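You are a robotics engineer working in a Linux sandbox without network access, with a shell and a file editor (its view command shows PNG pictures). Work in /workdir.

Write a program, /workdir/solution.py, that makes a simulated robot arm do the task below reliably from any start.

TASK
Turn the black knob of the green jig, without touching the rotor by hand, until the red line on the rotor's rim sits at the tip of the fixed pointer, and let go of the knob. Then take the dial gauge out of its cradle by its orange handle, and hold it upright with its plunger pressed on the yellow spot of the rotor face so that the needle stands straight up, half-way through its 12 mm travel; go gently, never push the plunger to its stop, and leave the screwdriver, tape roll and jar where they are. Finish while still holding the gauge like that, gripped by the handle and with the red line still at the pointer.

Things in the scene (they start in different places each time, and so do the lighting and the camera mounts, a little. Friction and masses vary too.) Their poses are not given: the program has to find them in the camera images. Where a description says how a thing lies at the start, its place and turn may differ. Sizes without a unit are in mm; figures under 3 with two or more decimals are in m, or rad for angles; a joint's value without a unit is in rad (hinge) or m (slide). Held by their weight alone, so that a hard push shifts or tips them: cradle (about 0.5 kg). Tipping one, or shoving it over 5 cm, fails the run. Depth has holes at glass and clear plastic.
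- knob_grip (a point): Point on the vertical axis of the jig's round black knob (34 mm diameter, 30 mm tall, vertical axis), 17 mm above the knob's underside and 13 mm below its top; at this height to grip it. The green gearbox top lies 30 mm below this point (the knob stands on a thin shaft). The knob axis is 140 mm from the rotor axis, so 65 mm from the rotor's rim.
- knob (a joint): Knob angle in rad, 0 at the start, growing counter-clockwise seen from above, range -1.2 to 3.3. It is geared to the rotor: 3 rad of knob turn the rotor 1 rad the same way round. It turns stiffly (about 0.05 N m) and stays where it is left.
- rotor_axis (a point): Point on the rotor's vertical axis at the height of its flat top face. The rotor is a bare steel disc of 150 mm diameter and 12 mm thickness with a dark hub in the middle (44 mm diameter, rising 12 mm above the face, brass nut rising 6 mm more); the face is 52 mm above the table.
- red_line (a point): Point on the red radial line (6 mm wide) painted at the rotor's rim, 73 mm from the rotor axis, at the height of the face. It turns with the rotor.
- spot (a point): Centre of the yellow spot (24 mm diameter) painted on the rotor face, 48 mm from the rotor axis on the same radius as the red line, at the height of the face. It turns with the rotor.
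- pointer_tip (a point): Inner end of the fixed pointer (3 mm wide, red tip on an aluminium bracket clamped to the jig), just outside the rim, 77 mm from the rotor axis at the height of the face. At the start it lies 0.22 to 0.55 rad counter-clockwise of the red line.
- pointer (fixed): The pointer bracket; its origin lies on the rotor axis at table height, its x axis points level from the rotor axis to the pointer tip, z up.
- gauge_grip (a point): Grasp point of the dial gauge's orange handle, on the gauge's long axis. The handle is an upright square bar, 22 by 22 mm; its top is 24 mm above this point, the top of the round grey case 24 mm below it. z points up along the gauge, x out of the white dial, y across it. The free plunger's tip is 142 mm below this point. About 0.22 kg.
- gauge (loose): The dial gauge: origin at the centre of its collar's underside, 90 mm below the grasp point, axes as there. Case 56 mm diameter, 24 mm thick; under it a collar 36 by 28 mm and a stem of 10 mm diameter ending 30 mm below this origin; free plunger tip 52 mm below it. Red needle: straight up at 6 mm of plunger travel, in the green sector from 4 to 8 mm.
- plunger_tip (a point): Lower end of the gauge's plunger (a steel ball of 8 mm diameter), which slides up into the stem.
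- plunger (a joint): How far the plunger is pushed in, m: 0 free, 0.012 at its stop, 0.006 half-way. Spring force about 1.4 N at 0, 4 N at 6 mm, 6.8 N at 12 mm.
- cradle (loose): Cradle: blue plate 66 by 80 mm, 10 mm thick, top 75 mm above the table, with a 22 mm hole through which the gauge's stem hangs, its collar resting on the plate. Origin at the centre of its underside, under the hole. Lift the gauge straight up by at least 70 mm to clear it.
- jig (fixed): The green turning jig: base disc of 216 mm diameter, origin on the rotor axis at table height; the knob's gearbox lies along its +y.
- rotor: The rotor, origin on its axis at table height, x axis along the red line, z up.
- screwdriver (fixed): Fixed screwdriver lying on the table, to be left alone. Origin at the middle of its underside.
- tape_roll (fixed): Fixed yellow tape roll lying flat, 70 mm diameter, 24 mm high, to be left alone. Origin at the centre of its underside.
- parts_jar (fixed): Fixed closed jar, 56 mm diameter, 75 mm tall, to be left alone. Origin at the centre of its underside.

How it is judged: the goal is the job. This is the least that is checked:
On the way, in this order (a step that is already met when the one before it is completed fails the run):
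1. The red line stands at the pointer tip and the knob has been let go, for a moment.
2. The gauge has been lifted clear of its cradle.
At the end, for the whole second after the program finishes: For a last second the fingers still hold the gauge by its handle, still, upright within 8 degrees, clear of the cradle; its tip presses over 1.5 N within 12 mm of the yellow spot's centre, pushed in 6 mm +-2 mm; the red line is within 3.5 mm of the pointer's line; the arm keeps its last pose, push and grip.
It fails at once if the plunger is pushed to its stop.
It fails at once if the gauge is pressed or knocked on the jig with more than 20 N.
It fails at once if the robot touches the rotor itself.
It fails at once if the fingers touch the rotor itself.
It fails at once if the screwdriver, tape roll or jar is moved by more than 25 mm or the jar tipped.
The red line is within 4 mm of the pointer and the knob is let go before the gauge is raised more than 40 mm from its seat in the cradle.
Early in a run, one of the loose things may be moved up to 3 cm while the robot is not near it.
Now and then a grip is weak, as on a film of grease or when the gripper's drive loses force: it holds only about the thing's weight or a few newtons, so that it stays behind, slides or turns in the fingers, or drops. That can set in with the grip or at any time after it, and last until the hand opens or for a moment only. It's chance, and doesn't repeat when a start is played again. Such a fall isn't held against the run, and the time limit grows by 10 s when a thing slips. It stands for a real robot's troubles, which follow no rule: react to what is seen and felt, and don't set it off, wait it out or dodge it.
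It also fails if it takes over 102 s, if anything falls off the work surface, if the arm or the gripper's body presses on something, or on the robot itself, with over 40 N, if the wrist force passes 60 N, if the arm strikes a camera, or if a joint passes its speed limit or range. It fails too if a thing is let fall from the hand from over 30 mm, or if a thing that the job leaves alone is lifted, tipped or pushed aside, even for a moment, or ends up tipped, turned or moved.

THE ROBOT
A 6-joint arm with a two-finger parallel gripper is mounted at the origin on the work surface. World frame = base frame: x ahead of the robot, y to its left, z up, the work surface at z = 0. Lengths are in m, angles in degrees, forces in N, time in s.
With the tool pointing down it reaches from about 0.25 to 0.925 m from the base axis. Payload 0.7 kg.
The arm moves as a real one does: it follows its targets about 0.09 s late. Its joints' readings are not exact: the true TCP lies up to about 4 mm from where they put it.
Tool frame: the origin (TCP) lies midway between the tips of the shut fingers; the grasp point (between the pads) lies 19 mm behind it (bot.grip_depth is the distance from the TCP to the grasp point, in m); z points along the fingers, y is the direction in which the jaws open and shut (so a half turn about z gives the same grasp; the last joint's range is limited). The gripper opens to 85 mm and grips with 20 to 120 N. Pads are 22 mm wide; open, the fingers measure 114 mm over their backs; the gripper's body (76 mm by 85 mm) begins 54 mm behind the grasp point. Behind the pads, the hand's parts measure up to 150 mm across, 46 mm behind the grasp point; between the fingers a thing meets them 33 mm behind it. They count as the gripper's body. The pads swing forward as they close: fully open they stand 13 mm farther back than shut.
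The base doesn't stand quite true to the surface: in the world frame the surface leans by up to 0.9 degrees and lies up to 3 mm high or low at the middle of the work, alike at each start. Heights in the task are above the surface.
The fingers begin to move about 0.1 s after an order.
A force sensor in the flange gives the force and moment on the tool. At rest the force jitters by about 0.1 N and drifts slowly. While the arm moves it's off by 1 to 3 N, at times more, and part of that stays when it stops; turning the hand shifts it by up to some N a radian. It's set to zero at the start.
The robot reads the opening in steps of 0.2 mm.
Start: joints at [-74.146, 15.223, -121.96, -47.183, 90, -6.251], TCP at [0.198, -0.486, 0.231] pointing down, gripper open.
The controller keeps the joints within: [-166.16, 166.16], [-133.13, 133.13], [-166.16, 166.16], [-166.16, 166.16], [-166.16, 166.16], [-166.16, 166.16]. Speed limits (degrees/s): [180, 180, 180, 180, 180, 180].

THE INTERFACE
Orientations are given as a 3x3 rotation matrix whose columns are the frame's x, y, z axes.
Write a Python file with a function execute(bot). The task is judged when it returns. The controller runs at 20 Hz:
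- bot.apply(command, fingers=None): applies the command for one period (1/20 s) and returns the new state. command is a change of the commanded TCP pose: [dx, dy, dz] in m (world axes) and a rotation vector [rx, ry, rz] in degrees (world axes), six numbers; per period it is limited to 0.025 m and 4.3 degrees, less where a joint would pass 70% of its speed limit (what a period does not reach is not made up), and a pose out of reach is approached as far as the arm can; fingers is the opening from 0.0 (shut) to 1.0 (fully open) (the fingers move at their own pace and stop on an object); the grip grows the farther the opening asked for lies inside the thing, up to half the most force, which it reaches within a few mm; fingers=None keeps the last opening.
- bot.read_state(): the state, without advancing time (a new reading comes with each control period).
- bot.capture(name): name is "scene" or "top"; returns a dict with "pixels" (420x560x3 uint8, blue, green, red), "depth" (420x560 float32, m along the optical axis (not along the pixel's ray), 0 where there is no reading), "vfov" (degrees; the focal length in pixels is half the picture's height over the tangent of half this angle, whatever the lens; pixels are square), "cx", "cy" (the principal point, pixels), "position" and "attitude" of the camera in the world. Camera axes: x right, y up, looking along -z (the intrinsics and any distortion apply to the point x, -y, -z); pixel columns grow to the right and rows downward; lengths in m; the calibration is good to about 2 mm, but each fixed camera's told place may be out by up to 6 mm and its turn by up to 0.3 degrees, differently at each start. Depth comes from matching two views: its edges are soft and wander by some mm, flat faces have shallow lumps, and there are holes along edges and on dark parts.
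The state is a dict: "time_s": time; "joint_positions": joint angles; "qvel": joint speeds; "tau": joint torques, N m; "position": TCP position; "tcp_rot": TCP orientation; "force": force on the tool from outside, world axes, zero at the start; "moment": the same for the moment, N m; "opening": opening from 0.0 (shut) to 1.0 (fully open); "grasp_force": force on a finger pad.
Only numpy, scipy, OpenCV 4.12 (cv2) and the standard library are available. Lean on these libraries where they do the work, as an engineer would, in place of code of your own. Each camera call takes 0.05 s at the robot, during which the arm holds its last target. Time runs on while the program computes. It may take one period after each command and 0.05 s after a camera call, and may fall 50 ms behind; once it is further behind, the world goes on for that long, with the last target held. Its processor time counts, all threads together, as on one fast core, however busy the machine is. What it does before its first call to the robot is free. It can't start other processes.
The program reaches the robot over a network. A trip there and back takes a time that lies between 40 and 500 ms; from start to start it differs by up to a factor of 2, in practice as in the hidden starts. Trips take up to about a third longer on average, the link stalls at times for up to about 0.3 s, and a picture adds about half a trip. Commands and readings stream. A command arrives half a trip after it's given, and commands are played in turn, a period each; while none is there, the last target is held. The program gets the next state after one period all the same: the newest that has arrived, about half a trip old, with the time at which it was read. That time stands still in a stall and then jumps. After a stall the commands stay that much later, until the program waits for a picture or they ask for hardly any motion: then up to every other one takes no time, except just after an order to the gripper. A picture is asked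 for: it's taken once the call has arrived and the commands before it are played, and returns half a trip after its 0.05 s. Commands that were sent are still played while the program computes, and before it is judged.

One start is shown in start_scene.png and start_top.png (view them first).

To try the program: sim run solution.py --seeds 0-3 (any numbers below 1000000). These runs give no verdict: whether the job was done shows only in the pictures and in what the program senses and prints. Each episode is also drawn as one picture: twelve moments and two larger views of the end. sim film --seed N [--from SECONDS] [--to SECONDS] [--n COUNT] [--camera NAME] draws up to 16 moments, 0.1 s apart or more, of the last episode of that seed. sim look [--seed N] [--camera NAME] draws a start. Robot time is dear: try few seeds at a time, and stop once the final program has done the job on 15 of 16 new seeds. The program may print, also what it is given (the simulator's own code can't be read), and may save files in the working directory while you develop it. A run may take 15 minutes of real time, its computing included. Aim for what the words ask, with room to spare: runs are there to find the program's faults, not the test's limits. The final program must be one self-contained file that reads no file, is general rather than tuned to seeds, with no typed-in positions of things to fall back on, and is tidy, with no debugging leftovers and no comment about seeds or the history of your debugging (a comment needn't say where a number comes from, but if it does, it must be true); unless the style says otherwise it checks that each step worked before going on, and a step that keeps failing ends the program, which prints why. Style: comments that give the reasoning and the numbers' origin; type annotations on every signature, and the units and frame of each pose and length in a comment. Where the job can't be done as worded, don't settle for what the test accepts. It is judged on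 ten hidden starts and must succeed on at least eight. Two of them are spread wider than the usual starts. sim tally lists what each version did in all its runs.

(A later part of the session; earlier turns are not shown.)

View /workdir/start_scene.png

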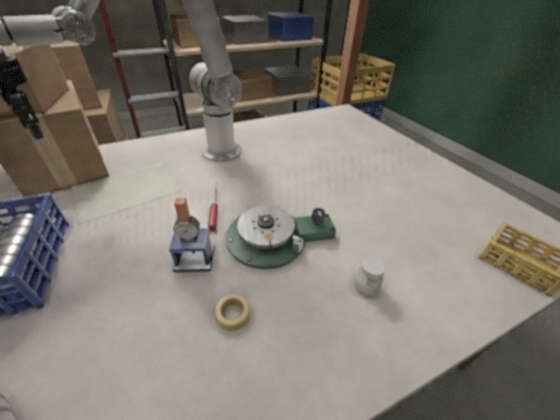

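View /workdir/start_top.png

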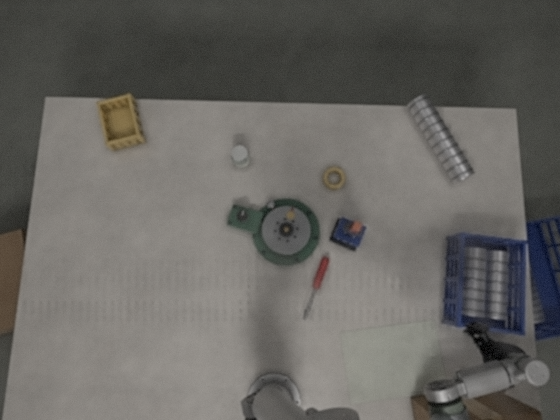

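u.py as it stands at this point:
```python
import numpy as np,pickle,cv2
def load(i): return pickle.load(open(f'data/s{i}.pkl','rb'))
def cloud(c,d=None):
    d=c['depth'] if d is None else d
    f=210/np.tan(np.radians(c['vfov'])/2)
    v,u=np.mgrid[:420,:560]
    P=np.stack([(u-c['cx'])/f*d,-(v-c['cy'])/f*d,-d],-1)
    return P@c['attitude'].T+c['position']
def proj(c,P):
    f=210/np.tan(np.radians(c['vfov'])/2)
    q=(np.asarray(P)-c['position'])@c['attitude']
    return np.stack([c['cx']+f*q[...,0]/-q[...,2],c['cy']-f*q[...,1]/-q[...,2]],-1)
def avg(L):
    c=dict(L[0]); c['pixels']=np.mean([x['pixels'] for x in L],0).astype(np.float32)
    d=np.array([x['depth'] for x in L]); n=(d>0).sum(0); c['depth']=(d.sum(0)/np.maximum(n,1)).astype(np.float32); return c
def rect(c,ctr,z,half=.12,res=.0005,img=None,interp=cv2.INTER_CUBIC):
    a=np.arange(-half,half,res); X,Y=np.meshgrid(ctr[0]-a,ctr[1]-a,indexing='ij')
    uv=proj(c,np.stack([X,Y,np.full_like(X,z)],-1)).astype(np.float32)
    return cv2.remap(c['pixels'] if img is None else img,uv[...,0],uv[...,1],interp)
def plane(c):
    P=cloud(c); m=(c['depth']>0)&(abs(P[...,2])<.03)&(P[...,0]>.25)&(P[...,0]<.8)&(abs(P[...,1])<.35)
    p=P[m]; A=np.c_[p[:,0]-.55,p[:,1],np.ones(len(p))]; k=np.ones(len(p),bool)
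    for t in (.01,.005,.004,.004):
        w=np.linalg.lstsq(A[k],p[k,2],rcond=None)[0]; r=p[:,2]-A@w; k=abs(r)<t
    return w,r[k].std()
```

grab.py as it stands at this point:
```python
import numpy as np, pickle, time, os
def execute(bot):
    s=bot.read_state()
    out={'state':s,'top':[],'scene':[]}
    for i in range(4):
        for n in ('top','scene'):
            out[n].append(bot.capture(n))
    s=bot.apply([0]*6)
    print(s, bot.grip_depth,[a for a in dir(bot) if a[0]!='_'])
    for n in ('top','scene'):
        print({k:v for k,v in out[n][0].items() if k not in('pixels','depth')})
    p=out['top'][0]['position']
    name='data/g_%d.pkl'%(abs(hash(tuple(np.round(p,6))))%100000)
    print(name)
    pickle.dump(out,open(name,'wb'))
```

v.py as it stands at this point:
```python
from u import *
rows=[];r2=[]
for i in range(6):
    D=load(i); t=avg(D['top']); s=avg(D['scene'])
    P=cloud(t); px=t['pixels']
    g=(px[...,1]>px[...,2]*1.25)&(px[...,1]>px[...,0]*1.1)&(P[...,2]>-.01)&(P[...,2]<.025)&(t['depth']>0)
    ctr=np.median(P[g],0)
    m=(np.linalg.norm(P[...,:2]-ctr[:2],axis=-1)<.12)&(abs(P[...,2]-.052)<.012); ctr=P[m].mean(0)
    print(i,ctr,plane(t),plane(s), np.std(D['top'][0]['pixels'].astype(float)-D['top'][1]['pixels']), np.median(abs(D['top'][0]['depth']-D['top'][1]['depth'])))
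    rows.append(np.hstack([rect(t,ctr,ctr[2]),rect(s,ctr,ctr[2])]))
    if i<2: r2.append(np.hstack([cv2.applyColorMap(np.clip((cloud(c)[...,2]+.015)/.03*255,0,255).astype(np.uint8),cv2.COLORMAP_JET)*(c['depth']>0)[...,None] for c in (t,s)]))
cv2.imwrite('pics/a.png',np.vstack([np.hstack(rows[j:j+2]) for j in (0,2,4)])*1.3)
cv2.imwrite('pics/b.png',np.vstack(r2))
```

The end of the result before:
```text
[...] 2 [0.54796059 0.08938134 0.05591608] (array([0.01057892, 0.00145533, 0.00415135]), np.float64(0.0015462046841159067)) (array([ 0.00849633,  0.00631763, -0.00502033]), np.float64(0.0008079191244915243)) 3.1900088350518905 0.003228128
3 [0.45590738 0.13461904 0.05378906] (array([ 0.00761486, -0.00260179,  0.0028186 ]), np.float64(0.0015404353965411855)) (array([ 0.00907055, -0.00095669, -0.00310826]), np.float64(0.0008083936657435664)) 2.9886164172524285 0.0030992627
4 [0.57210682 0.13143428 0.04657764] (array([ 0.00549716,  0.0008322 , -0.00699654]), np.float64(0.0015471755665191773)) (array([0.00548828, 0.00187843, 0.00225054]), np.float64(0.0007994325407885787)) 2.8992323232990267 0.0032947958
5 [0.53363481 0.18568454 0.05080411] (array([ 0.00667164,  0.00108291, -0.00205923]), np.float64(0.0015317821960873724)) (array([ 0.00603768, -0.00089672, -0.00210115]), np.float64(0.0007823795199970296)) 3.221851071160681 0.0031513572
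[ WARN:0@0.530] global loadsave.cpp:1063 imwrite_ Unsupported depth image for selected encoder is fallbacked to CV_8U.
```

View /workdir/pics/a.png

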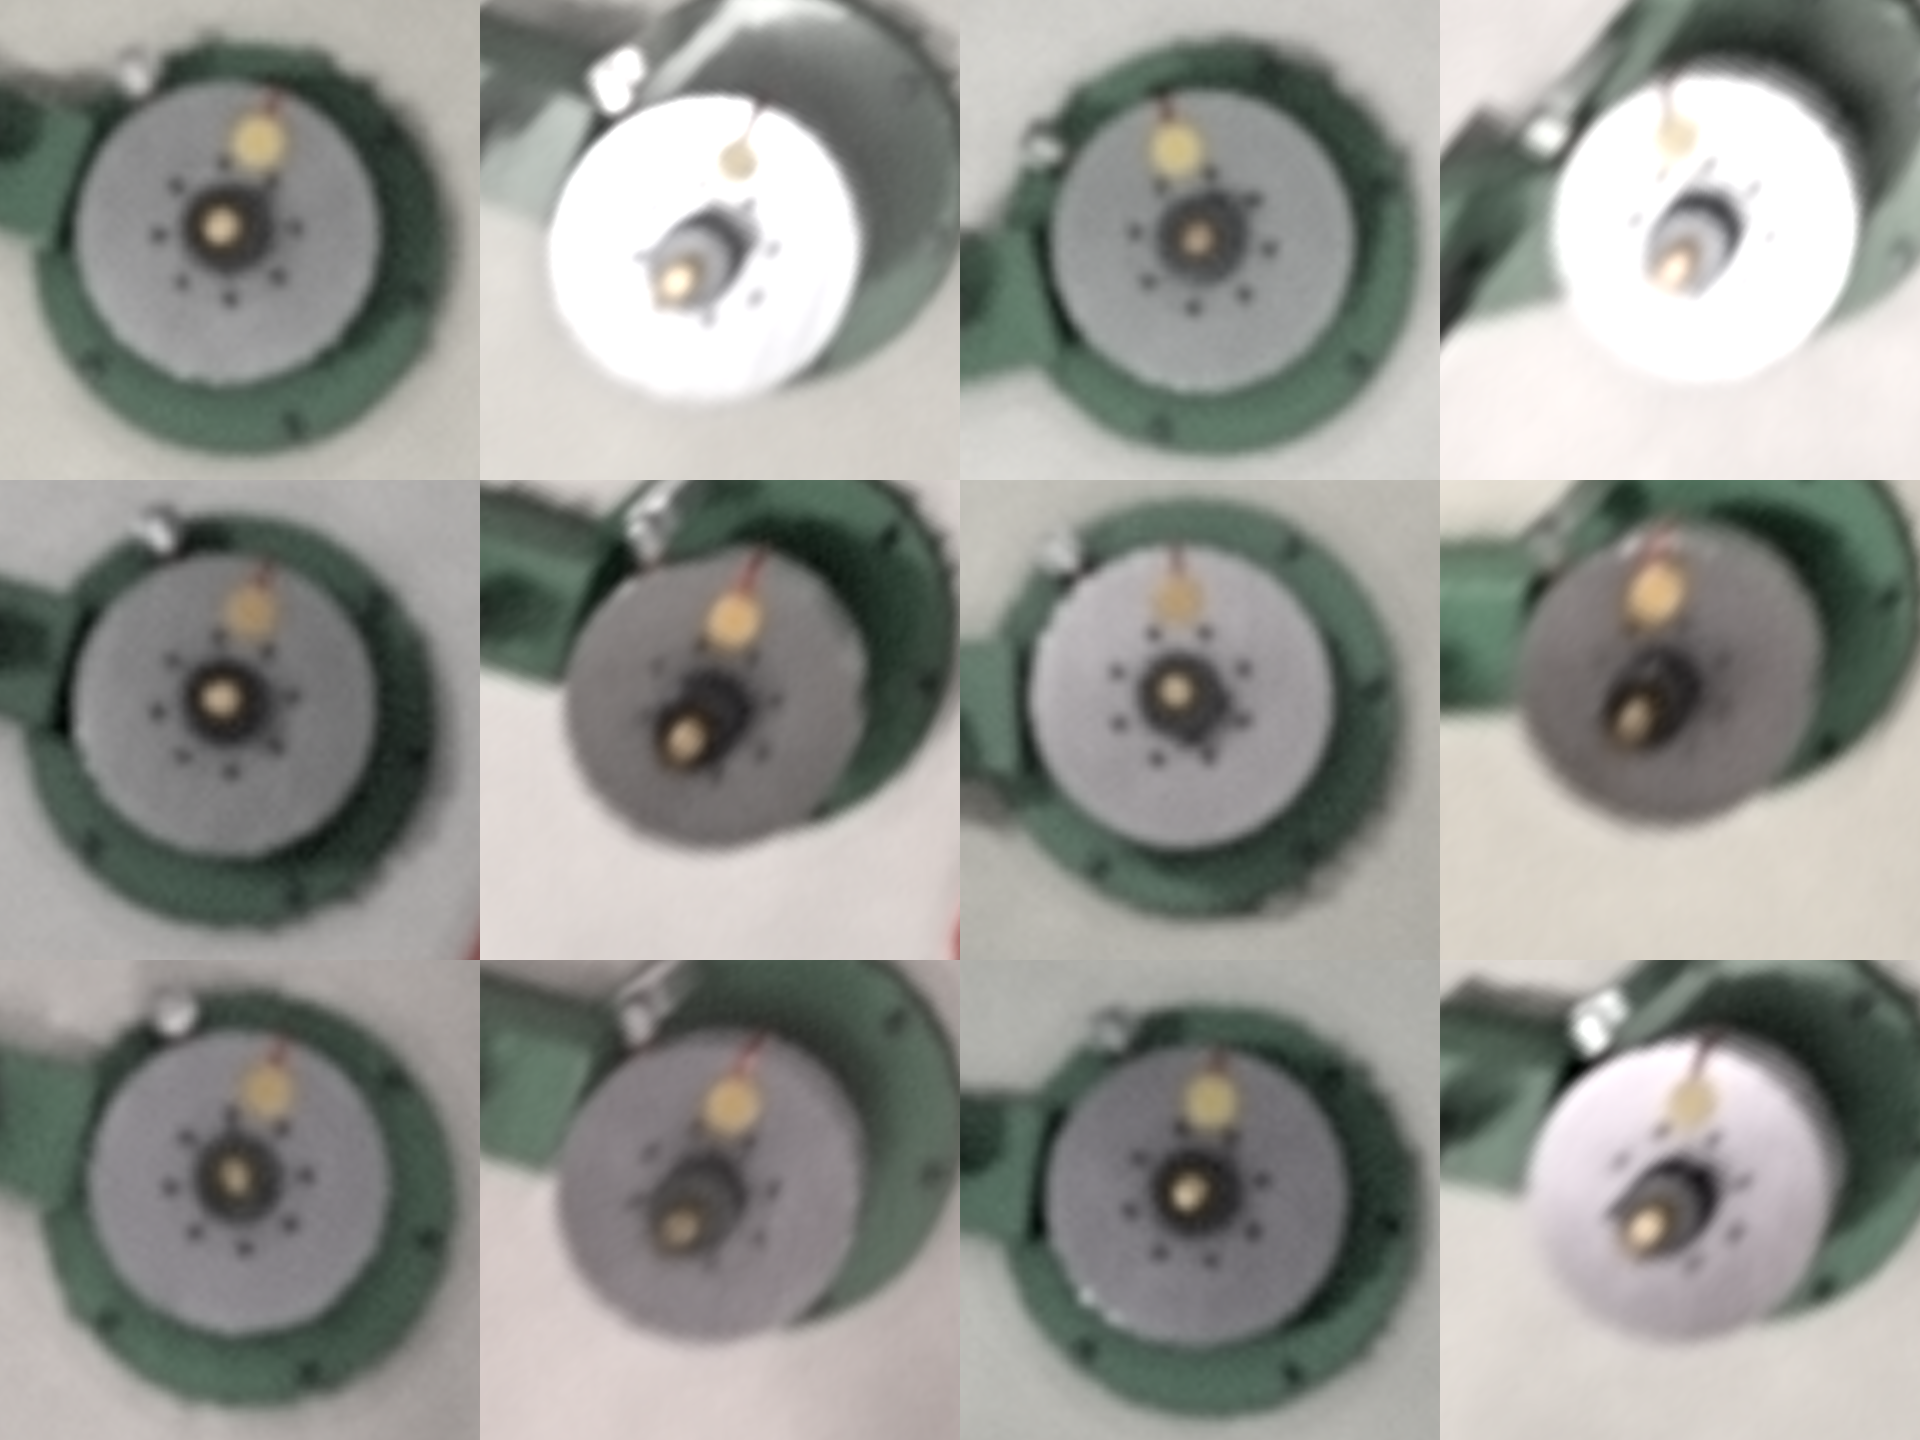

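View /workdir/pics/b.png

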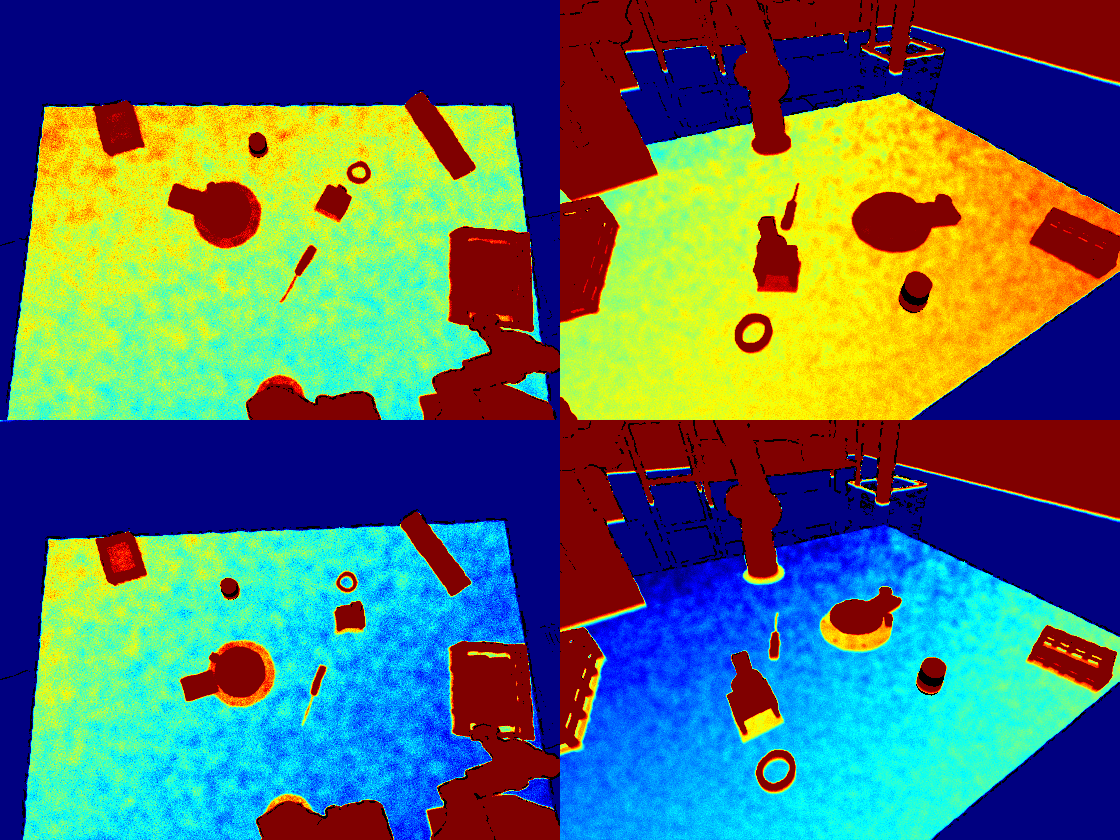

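```bash
cd /workdir; sim look --seed 2 --camera nope; sim look --seed 2; cat > v.py <<'E'
from u import *
rows=[]
ang=[30,60,21,41,21,28]
for i in range(6):
    D=load(i); t=avg(D['top']); s=avg(D['scene']); row=[]
    for c in (t,s):
        P=cloud(c); px=c['pixels']
        if c is t:
          g=(px[...,1]>px[...,2]*1.25)&(px[...,1]>px[...,0]*1.1)&(P[...,2]>-.01)&(P[...,2]<.025)&(t['depth']>0)
          ctr=np.median(P[g],0)
        for r in (.12,.085,.085):
            m=(np.linalg.norm(P[...,:2]-ctr[:2],axis=-1)<r)&(abs(P[...,2]-.052)<.012); ctr=P[m].mean(0)
        a=np.radians(ang[i]); u,v=proj(c,ctr+.085*np.array([np.cos(a),np.sin(a),0])).round().astype(int)
        crop=cv2.resize(px[v-16:v+16,u-16:u+16],None,fx=10,fy=10,interpolation=cv2.INTER_CUBIC)
        row.append(crop*1.2); row.append(np.repeat((128+5*(crop[...,2]-crop[...,1]))[...,None],3,2))
    rows.append(np.vstack(row))
cv2.imwrite('pics/a.png',np.hstack(rows).clip(0,255).astype(np.uint8))
E
python3 v.py
```

View /workdir/pics/a.png

View /workdir/pics/film_6_2.png

```text
picture: /workdir/pics/look_2.png
refused: cameras: scene, top
```

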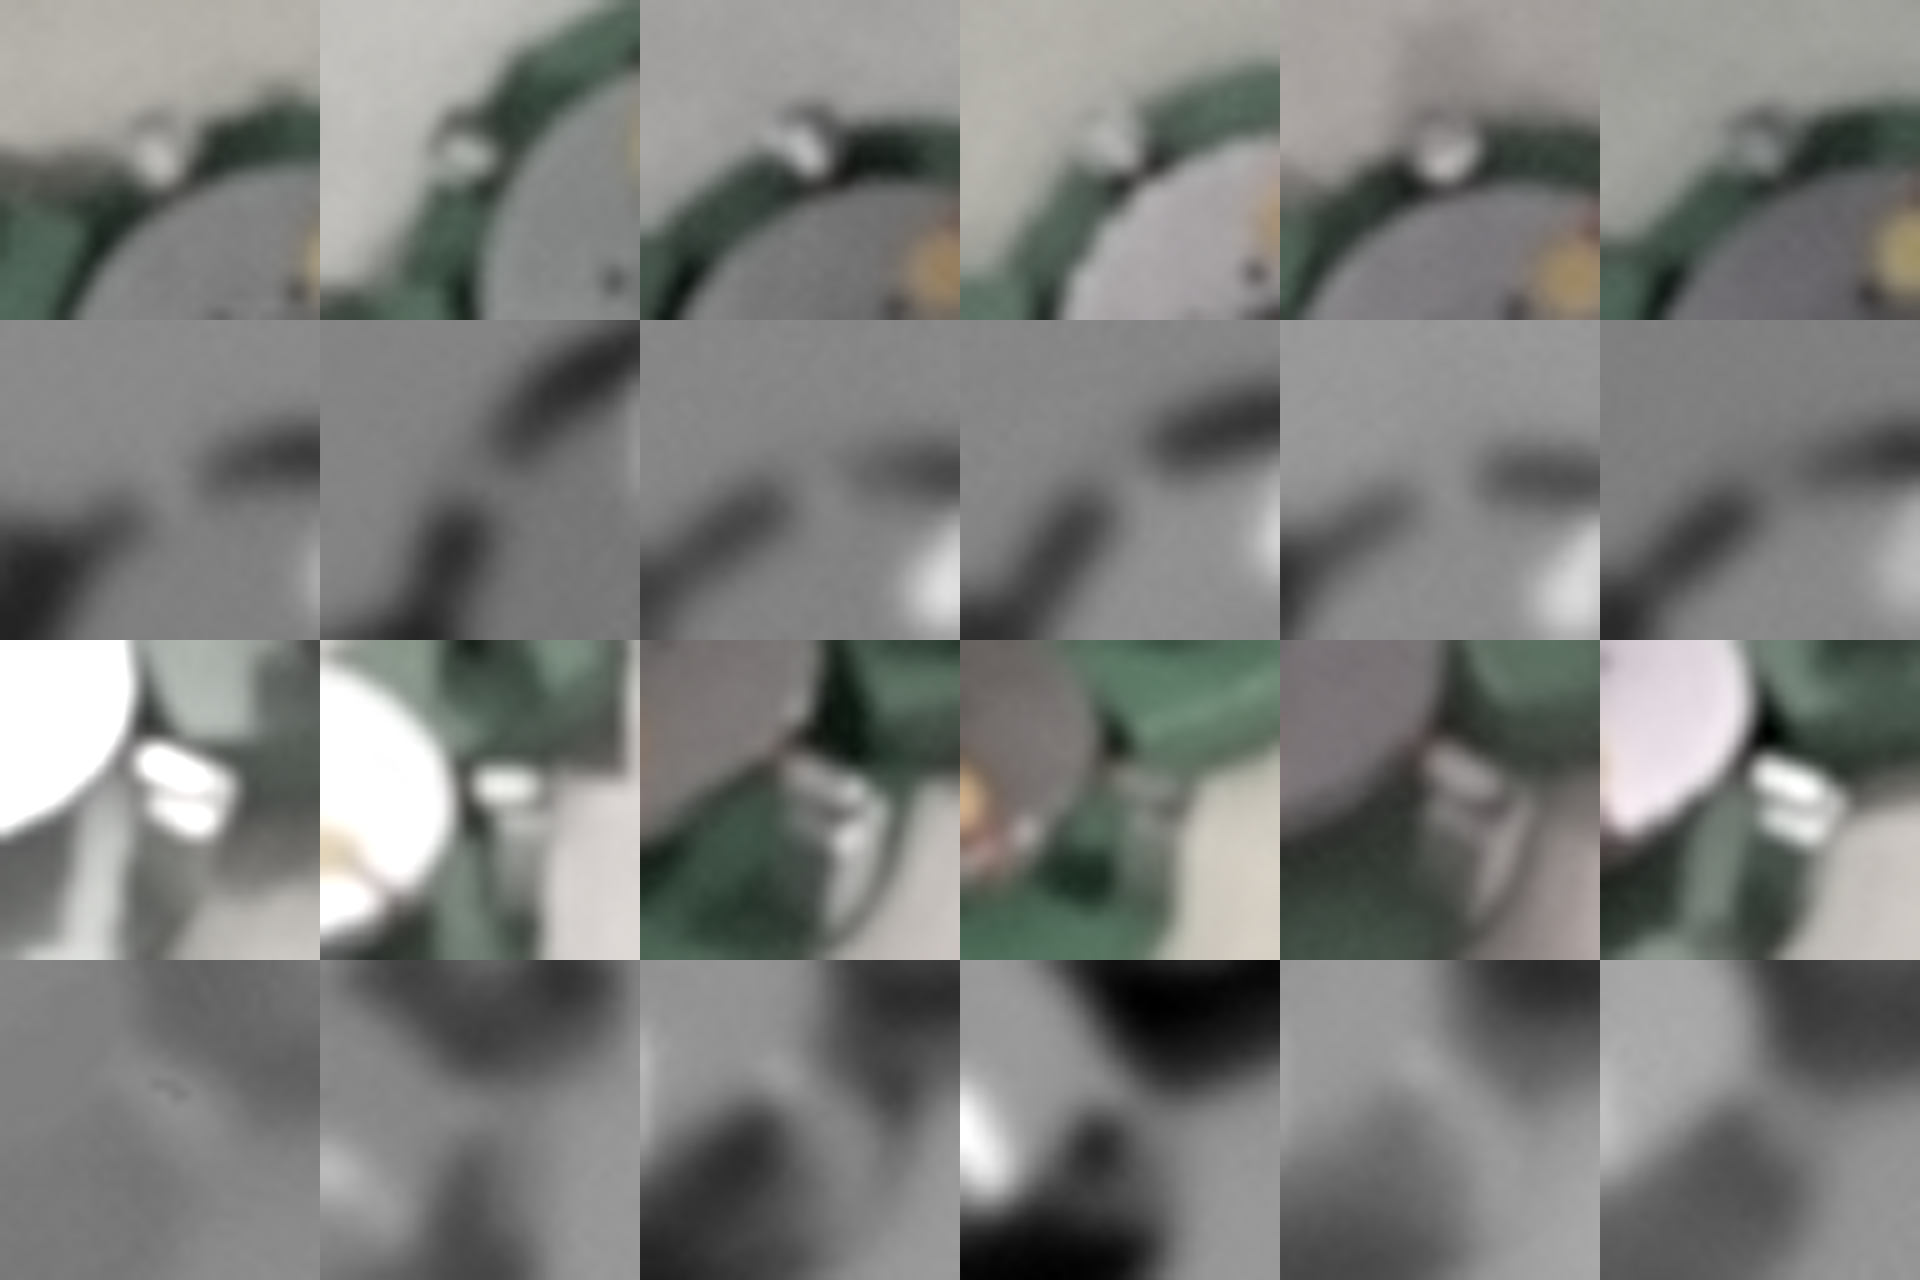

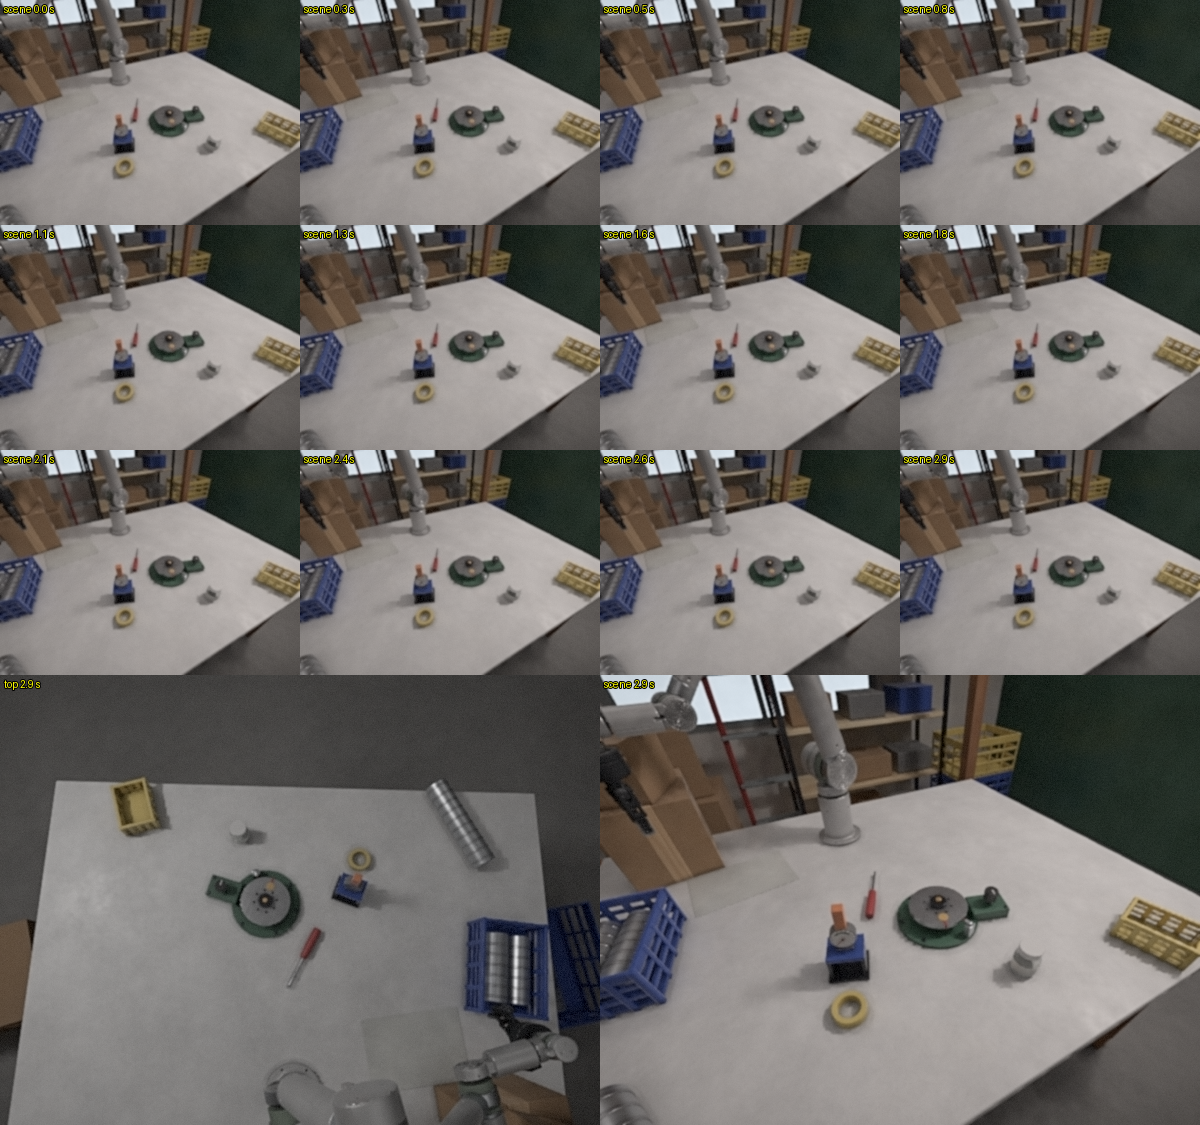

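```bash
cd /workdir; sim run grab.py --seeds 6-17 > o.txt; python3 - <<'E'
import re,os
t=open('o.txt').read()
for s,n in zip(re.findall(r'seed (\d+): ran',t),re.findall(r'data/g_\d+.pkl',t)): os.rename(n,f'data/s{s}.pkl')
print(re.findall(r'ran \((.*?)\)',t))
E
cat > v.py <<'E'
from u import *
rows=[]
for i in range(6,18):
    D=load(i); rows.append(np.hstack([D['top'][0]['pixels'][100:340,140:420],D['scene'][0]['pixels'][140:380,110:450]]))
cv2.imwrite('pics/a.png',np.vstack([np.hstack(rows[j:j+3]) for j in (0,3,6,9)]))
rows=[]
for i in range(12):
    D=load(i); t=avg(D['top']); s=avg(D['scene']); row=[]
    for c in (t,s):
        P=cloud(c); px=c['pixels']
        g=(px[...,2]>px[...,1]*1.4)&(px[...,2]>px[...,0]*1.7)&(P[...,2]>.14)&(P[...,2]<.2)&(P[...,0]>.3)&(abs(P[...,1])<.4)&(c['depth']>0)
        ctr=np.median(P[g],0); print(i,ctr,g.sum())
        u,v=proj(c,ctr-[0,0,.06]).round().astype(int)
        row.append(cv2.resize(px[v-50:v+50,u-32:u+32] if c is s else px[v-24:v+24,u-32:u+32],None,fx=5,fy=5,interpolation=cv2.INTER_CUBIC))
    rows.append(np.vstack(row))
cv2.imwrite('pics/b.png',(np.vstack([np.hstack(rows[:6]),np.hstack(rows[6:])])*1.25).clip(0,255).astype(np.uint8))
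E
python3 v.py
```

View /workdir/pics/a.png

View /workdir/pics/b.png

```text
['3.43 s', '2.93 s', '2.96 s', '3.29 s', '2.87 s', '3.46 s', '2.69 s', '3.13 s', '3.41 s', '3.33 s', '3.52 s', '3.18 s']
0 [ 0.59090976 -0.16792205  0.18994324] 21
0 [ 0.59623691 -0.17544513  0.19281228] 50
1 [ 0.59799937 -0.20840194  0.18388009] 22
1 [ 0.61662234 -0.22076253  0.17162468] 221
2 [ 0.59562033 -0.15839363  0.19178186] 25
2 [ 0.600321   -0.16152129  0.17126145] 171
3 [ 0.50809863 -0.18448487  0.18994532] 23
3 [ 0.52295728 -0.18226049  0.16990715] 178
4 [ 0.58538119 -0.25725999  0.17935472] 23
4 [ 0.60302154 -0.26203264  0.1858473 ] 1
5 [ 0.48226829 -0.18114819  0.18453683] 26
5 [ 0.49657066 -0.18625289  0.1738047 ] 143
6 [nan nan nan] 0
numpy/_core/fromnumeric.py:3860: RuntimeWarning: Mean of empty slice.
  return _methods._mean(a, axis=axis, dtype=dtype,
numpy/_core/_methods.py:136: RuntimeWarning: invalid value encountered in divide
  ret = um.true_divide(
/workdir/v.py:13: RuntimeWarning: invalid value encountered in cast
  u,v=proj(c,ctr-[0,0,.06]).round().astype(int)
/workdir/v.py:14: RuntimeWarning: overflow encountered in scalar subtract
  row.append(cv2.resize(px[v-50:v+50,u-32:u+32] if c is s else px[v-24:v+24,u-32:u+32],None,fx=5,fy=5,interpolation=cv2.INTER_CUBIC))
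Traceback (most recent call last):
  File "/workdir/v.py", line 14, in <module>
    row.append(cv2.resize(px[v-50:v+50,u-32:u+32] if c is s else px[v-24:v+24,u-32:u+32],None,fx=5,fy=5,interpolation=cv2.INTER_CUBIC))
               ~~~~~~~~~~^^^^^^^^^^^^^^^^^^^^^^^^^^^^^^^^^^^^^^^^^^^^^^^^^^^^^^^^^^^^^^^^^^^^^^^^^^^^^^^^^^^^^^^^^^^^^^^^^^^^^^^^^^^^^
cv2.error: OpenCV(4.12.0) /io/opencv/modules/imgproc/src/resize.cpp:4208: error: (-215:Assertion failed) !ssize.empty() in function 'resize'
```

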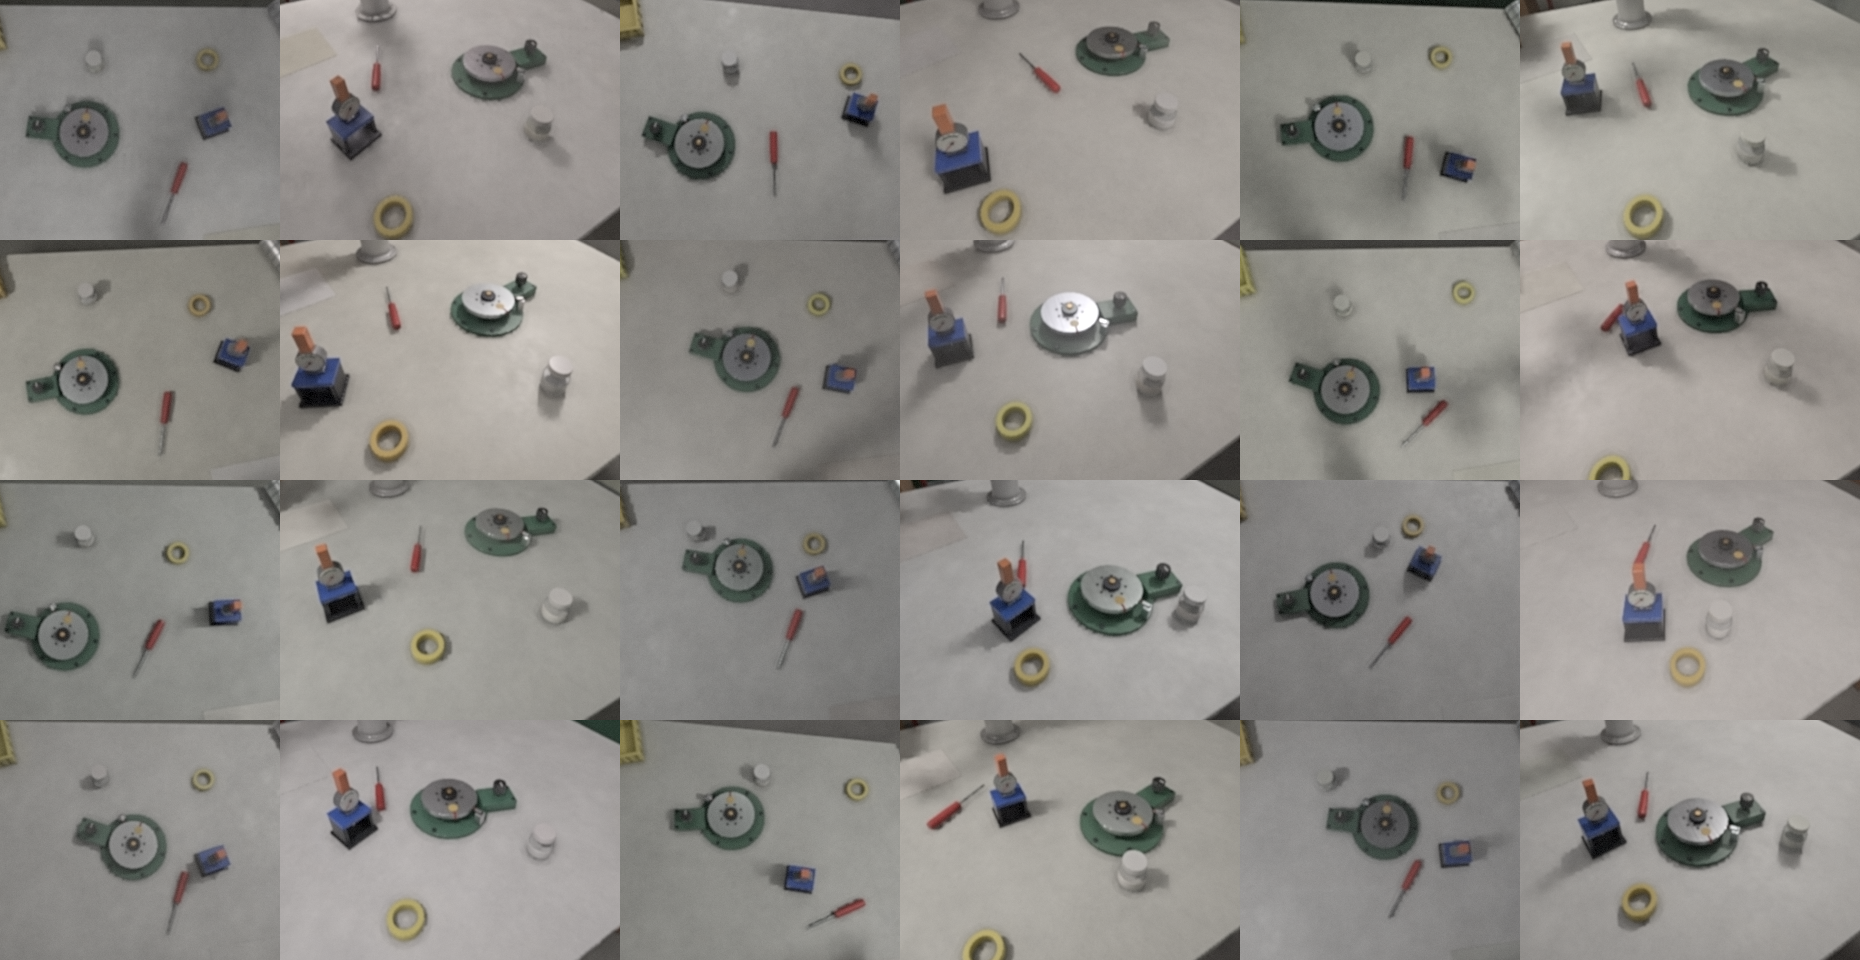

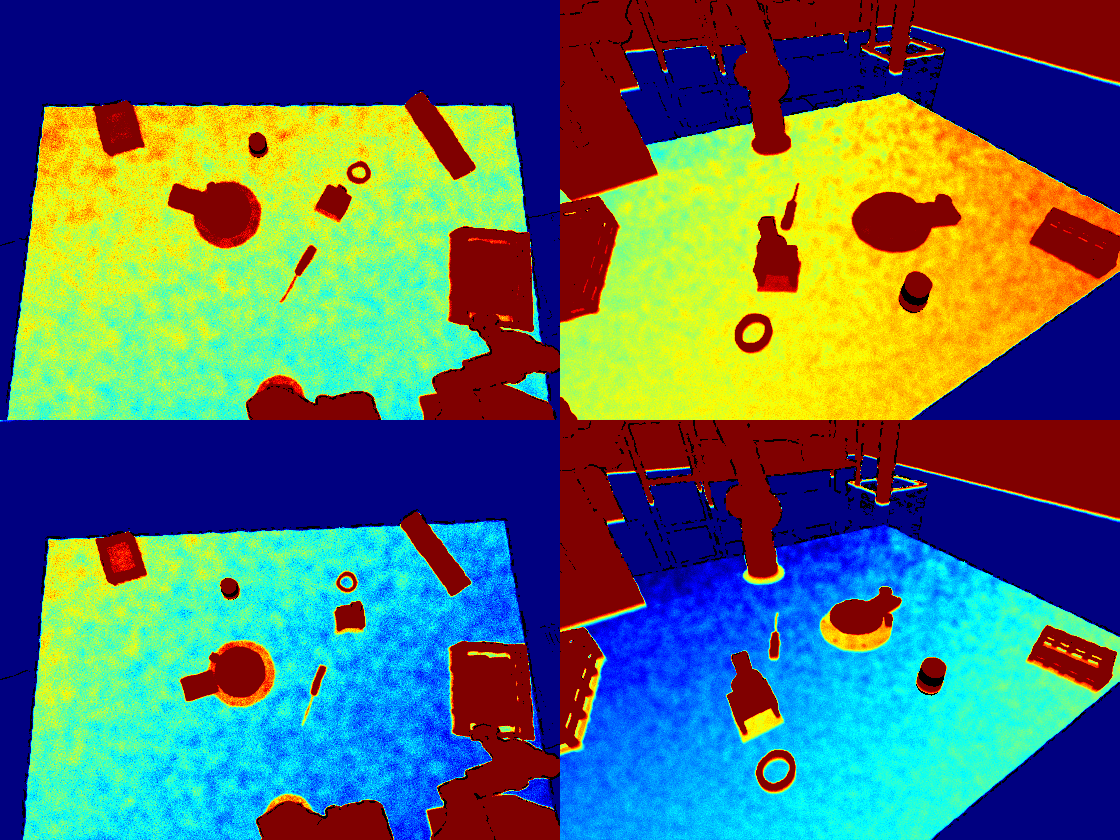

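```bash
cd /workdir; cat > p.py <<'E'
import numpy as np,cv2,pickle
from scipy import optimize,special,ndimage
from scipy.spatial.transform import Rotation as Rot
def load(i): return pickle.load(open(f'data/s{i}.pkl','rb'))
class View:
    def __init__(s,shots,level=None):
        c=shots[0]
        s.pixels=np.mean([x['pixels'] for x in shots],0,dtype=np.float32)
        d=np.array([x['depth'] for x in shots]); n=(d>0).sum(0); s.depth=np.where(n>0,d.sum(0)/np.maximum(n,1),np.nan).astype(np.float32)
        s.f=210/np.tan(np.radians(c['vfov'])/2); s.c=np.array([c['cx'],c['cy']])
        v,u=np.mgrid[:420,:560]; rays=np.stack([(u-s.c[0])/s.f,-(v-s.c[1])/s.f,-np.ones(u.shape)],-1)
        s.R=c['attitude']; s.o=c['position']
        P=(rays*s.depth[...,None])@s.R.T+s.o
        p=P[(abs(P[...,2])<.03)&(P[...,0]>.25)&(P[...,0]<.8)&(abs(P[...,1])<.35)]
        A=np.c_[p[:,0]-.55,p[:,1],np.ones(len(p))]; k=np.ones(len(p),bool)
        for t in (.01,.005,.004,.004):
            w=np.linalg.lstsq(A[k],p[k,2],rcond=None)[0]; k=abs(p[:,2]-A@w)<t
        s.w=w; L=Rot.from_rotvec([-w[1],w[0],0]).as_matrix()
        s.o=L@(s.o-[.55,0,w[2]])+[.55,0,0]; s.R=L@s.R
        s.rays=rays@s.R.T; s.P=s.rays*s.depth[...,None]+s.o
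    def proj(s,P):
        q=(np.asarray(P)-s.o)@s.R
        return np.stack([s.c[0]+s.f*q[...,0]/-q[...,2],s.c[1]-s.f*q[...,1]/-q[...,2]],-1)
    def onp(s,z): return s.o[:2]+s.rays[...,:2]*((z-s.o[2])/s.rays[...,2])[...,None]
    def samp(s,img,P,i=cv2.INTER_CUBIC):
        uv=s.proj(P).astype(np.float32); return cv2.remap(img.astype(np.float32),uv[...,0],uv[...,1],i)
def unit(a): return np.stack([np.cos(a),np.sin(a)],-1)
def polar(c,r,a,z):
    xy=c+r[:,None,None]*unit(a)[None]; return np.concatenate([xy,np.full(xy.shape[:2]+(1,),z)],-1)
def coarse(v):
    X,Y=np.meshgrid(np.arange(.2,.9,.003),np.arange(-.5,.5,.003),indexing='ij')
    h=v.samp(v.P[...,2],np.stack([X,Y,X*0+.052],-1),cv2.INTER_NEAREST)
    m=(abs(h-.052)<.008).astype(np.float32)
    r=np.hypot(*np.mgrid[-33:34,-33:34])*.003; k=((r<.073)&(r>.025))*1.; k/=k.sum(); o=((r>.08)&(r<.1))*1.; k-=o/o.sum()
    s=cv2.filter2D(m,-1,k); j=np.unravel_index(s.argmax(),s.shape); return np.array([X[j],Y[j]]),s[j]
def fit_rotor(v,c):
    a=np.radians(np.arange(0,360,2.)); px=v.samp(v.pixels,polar(c,np.linspace(.042,.054,5),a,.052)).mean(0)
    y=ndimage.gaussian_filter1d(px[:,2]-px[:,0],3,mode='wrap'); a0=a[y.argmax()]
    q=v.onp(.052); m=np.linalg.norm(q-c,axis=-1)<.066; q=q[m]; col=v.pixels[m]
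    lean=(c-v.o[:2])/(v.o[2]-.052)
    def disc(ctr,r,s=.0028): return special.ndtr((r-np.linalg.norm(q-ctr,axis=-1))/s)
    def res(x,full=False):
        ctr=x[:2];u=unit(x[2]); d=q-ctr
        holes=sum(np.exp(-.5*np.sum((d-x[3]*unit(x[2]+(k+.5)*np.pi/4))**2,-1)/.0033**2) for k in range(8))
        line=np.exp(-.5*((d@[-u[1],u[0]])/.0035)**2)*special.ndtr((d@u-.06)/.003)
        hub=np.maximum(disc(ctr,.022),disc(ctr+.012*lean,.022))
        B=np.c_[np.ones(len(q)),d*(1-hub)[:,None],disc(ctr+x[4]*u,.012),disc(ctr+x[4]*u,.012,.005),holes,line,hub,disc(ctr+.012*lean,.022),disc(ctr+.017*lean,.008),disc(ctr+.017*lean,.008,.005)]
        return (B@np.linalg.lstsq(B,col,rcond=None)[0]-col).ravel()
    r=optimize.least_squares(res,[*c,a0,.035,.048],x_scale=[.001,.001,.02,.001,.001],loss='soft_l1',f_scale=4)
    return r.x,r.fun.std()
E
cat > v.py <<'E'
from p import *
rows=[];out=[]
for i in range(18):
    D=load(i); row=[];o=[]
    for n in('top','scene'):
        v=View(D[n]); c,sc=coarse(v); x,e=fit_rotor(v,c)
        a=x[2]+np.radians(np.arange(5,75,.25)); r=np.arange(.084,.104,.001)
        h=np.nan_to_num(v.samp(v.P[...,2],polar(x[:2],r,a,.052),cv2.INTER_LINEAR),nan=.03)
        pr=np.clip(h,.025,.05).mean(0); pr=ndimage.gaussian_filter1d(pr,10)-ndimage.gaussian_filter1d(pr,30); ap=a[pr.argmax()]
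        if n=='top': at=ap
        k=v.P[(abs(np.linalg.norm(v.P[...,:2]-x[:2],axis=-1)-.14)<.02)&(v.P[...,2]>.07)&(v.P[...,1]>x[1]+.1)]
        kc=np.median(k,0)
        print(i,n,np.round(c*1000),round(sc,2),np.round(x*[1000,1000,57.3,1000,1000],1),round(e,1),'ptr',np.degrees([ap,ap-x[2]]).round(1),'knob',np.percentile(k[:,2],80).round(4),np.degrees(np.arctan2(*(kc[:2]-x[:2])[::-1])).round(1))
        A,B=np.meshgrid(np.arange(.125,.065,-.0004),np.arange(.03,-.03,-.0004),indexing='ij')
        xy=x[:2]+A[...,None]*unit(at)+B[...,None]*unit(at+np.pi/2); P=np.dstack([xy,A*0+.052])
        row+= [v.samp(v.pixels,P)*1.2,cv2.applyColorMap(np.clip(np.nan_to_num(v.samp(v.P[...,2],P,cv2.INTER_NEAREST))/.065*255,0,255).astype(np.uint8),cv2.COLORMAP_JET)]
        o.append((x,ap,v.w))
    out.append(o)
    for im in row: im[::6,75]=(255,0,255)
    rows.append(np.hstack(row))
pickle.dump(out,open('data/fit.pkl','wb'))
print(np.mean([[a[2] for a in o] for o in out],0),np.std([[a[2] for a in o] for o in out],0))
cv2.imwrite('pics/a.png',np.vstack([np.hstack(rows[j:j+3]) for j in range(0,18,3)]).clip(0,255).astype(np.uint8))
E
time python3 v.py
```

View /workdir/pics/a.png

```text
0 top [572. 166.] 0.94 [569.7 165.7 340.9  33.2  47.8] 5.4 ptr [389.8  49. ] knob 0.0761 70.4
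0 scene [566. 160.] 0.93 [562.2 164.1 341.   33.4  46.8] 10.8 ptr [387.2  46.3] knob 0.077 67.5
1 top [446. 142.] 0.94 [446.3 142.4  15.6  33.   48. ] 5.4 ptr [58.8 43.2] knob 0.0773 105.3
1 scene [452. 130.] 0.93 [449.2 134.6  15.   33.8  48. ] 8.5 ptr [54.5 39.5] knob 0.0769 103.4
2 top [557. 100.] 0.93 [556.3  97.2 343.7  32.7  48.8] 4.7 ptr [381.7  38. ] knob 0.0769 73.7
2 scene [548. 100.] 0.95 [546.5 100.6 344.5  33.5  47.8] 5.5 ptr [377.   32.5] knob 0.077 70.3
3 top [470. 145.] 0.93 [468.4 143.9   1.5  33.1  47. ] 5.9 ptr [40.5 39. ] knob 0.0772 91.3
3 scene [473. 145.] 0.93 [467.8 147.5   3.8  30.1  47.6] 6.2 ptr [37.  33.2] knob 0.0767 89.5
4 top [581. 133.] 0.96 [582.  132.3 342.6  32.9  47.9] 3.5 ptr [382.1  39.5] knob 0.0788 72.7
4 scene [584. 130.] 0.95 [582.  133.5 343.1  33.1  46.2] 4.7 ptr [379.3  36.2] knob 0.0771 70.6
5 top [536. 187.] 0.94 [536.6 188.  350.6  32.8  48. ] 5.3 ptr [387.1  36.5] knob 0.0795 80.3
5 scene [539. 184.] 0.94 [534.7 187.5 351.2  33.8  46.4] 8.0 ptr [383.4  32.2] knob 0.0765 77.8
6 top [506. 169.] 0.96 [506.5 170.3 354.1  33.2  47.5] 3.7 ptr [397.1  43. ] knob 0.078 83.6
6 scene [515. 169.] 0.93 [510.8 172.9 354.1  33.2  45.8] 6.3 ptr [392.3  38.3] knob 0.076 82.0
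7 top [449. 202.] 0.96 [447.8 200.4 348.7  33.1  47.5] 5.5 ptr [399.2  50.5] knob 0.0759 78.6
7 scene [449. 202.] 0.91 [445.  204.1 350.3  31.2  47.1] 3.7 ptr [396.5  46.3] knob 0.0767 75.3
8 top [518. 118.] 0.95 [518.6 116.9   9.1  33.2  47.4] 4.0 ptr [51.8 42.8] knob 0.0773 98.8
8 scene [527. 118.] 0.92 [521.6 120.   10.   31.6  46.8] 5.8 ptr [48. 38.] knob 0.0773 97.2
9 top [500. 187.] 0.94 [500.4 185.9   8.9  33.   48.1] 5.9 ptr [61.9 53. ] knob 0.0786 99.0
9 scene [491. 184.] 0.93 [486.3 187.5   9.4  33.9  48. ] 9.2 ptr [57.7 48.2] knob 0.0775 96.1
10 top [530.  40.] 0.95 [527.4  38.2 345.7  32.9  47.8] 4.1 ptr [397.2  51.5] knob 0.078 75.5
10 scene [533.  40.] 0.94 [529.2  41.7 346.1  33.4  47. ] 11.8 ptr [395.3  49.2] knob 0.0765 72.8
11 top [449. 133.] 0.95 [446.5 131.2 341.1  33.1  47.5] 4.2 ptr [379.1  38. ] knob 0.0762 70.5
11 scene [455. 127.] 0.93 [447.8 129.5 340.8  33.7  47.3] 5.7 ptr [376.5  35.8] knob 0.0775 67.9
12 top [434. 238.] 0.95 [431.4 236.4 346.5  33.2  48. ] 4.7 ptr [383.5  37. ] knob 0.0764 75.8
12 scene [437. 229.] 0.93 [432.2 233.8 346.   33.5  47.2] 4.7 ptr [380.8  34.8] knob 0.0773 73.4
13 top [644.  79.] 0.95 [644.8  78.1 349.9  33.3  48.3] 4.3 ptr [386.7  36.8] knob 0.0768 80.7
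13 scene [638.  76.] 0.95 [636.2  76.1 349.7  33.8  47.2] 6.1 ptr [382.7  33. ] knob 0.0772 77.0
14 top [542. 148.] 0.94 [540.1 146.   12.1  33.4  48.3] 4.7 ptr [61.3 49.2] knob 0.0768 103.0
14 scene [542. 142.] 0.93 [538.1 144.5  13.   32.9  47.9] 3.4 ptr [58. 45.] knob 0.077 100.1
15 top [515.  49.] 0.96 [513.5  47.3 341.8  33.5  47.4] 3.7 ptr [384.8  43. ] knob 0.0785 71.6
15 scene [515.  43.] 0.94 [512.9  44.1 341.4  33.6  47.3] 4.5 ptr [381.1  39.8] knob 0.0768 68.3
16 top [623. 118.] 0.95 [622.8 117.1   9.8  33.3  48.2] 4.0 ptr [58.  48.2] knob 0.0766 99.5
16 scene [632. 124.] 0.94 [628.7 126.4   9.8  33.4  47.4] 5.4 ptr [54.8 45. ] knob 0.0764 98.1
17 top [578.  19.] 0.94 [578.   16.  354.1  32.8  48.5] 3.6 ptr [400.5  46.5] knob 0.0764 83.3
17 scene [590.  10.] 0.94 [586.2  10.5 354.   33.4  46.9] 9.4 ptr [399.2  45.2] knob 0.0777 80.8
[[ 0.00713099  0.00142735 -0.00149621]
 [ 0.00853604  0.00191364 -0.00275122]] [[0.00194689 0.0024314  0.00295046]
 [0.0023544  0.00269018 0.0028557 ]]

real	0m5.170s
user	0m14.235s
sys	0m0.388s
```

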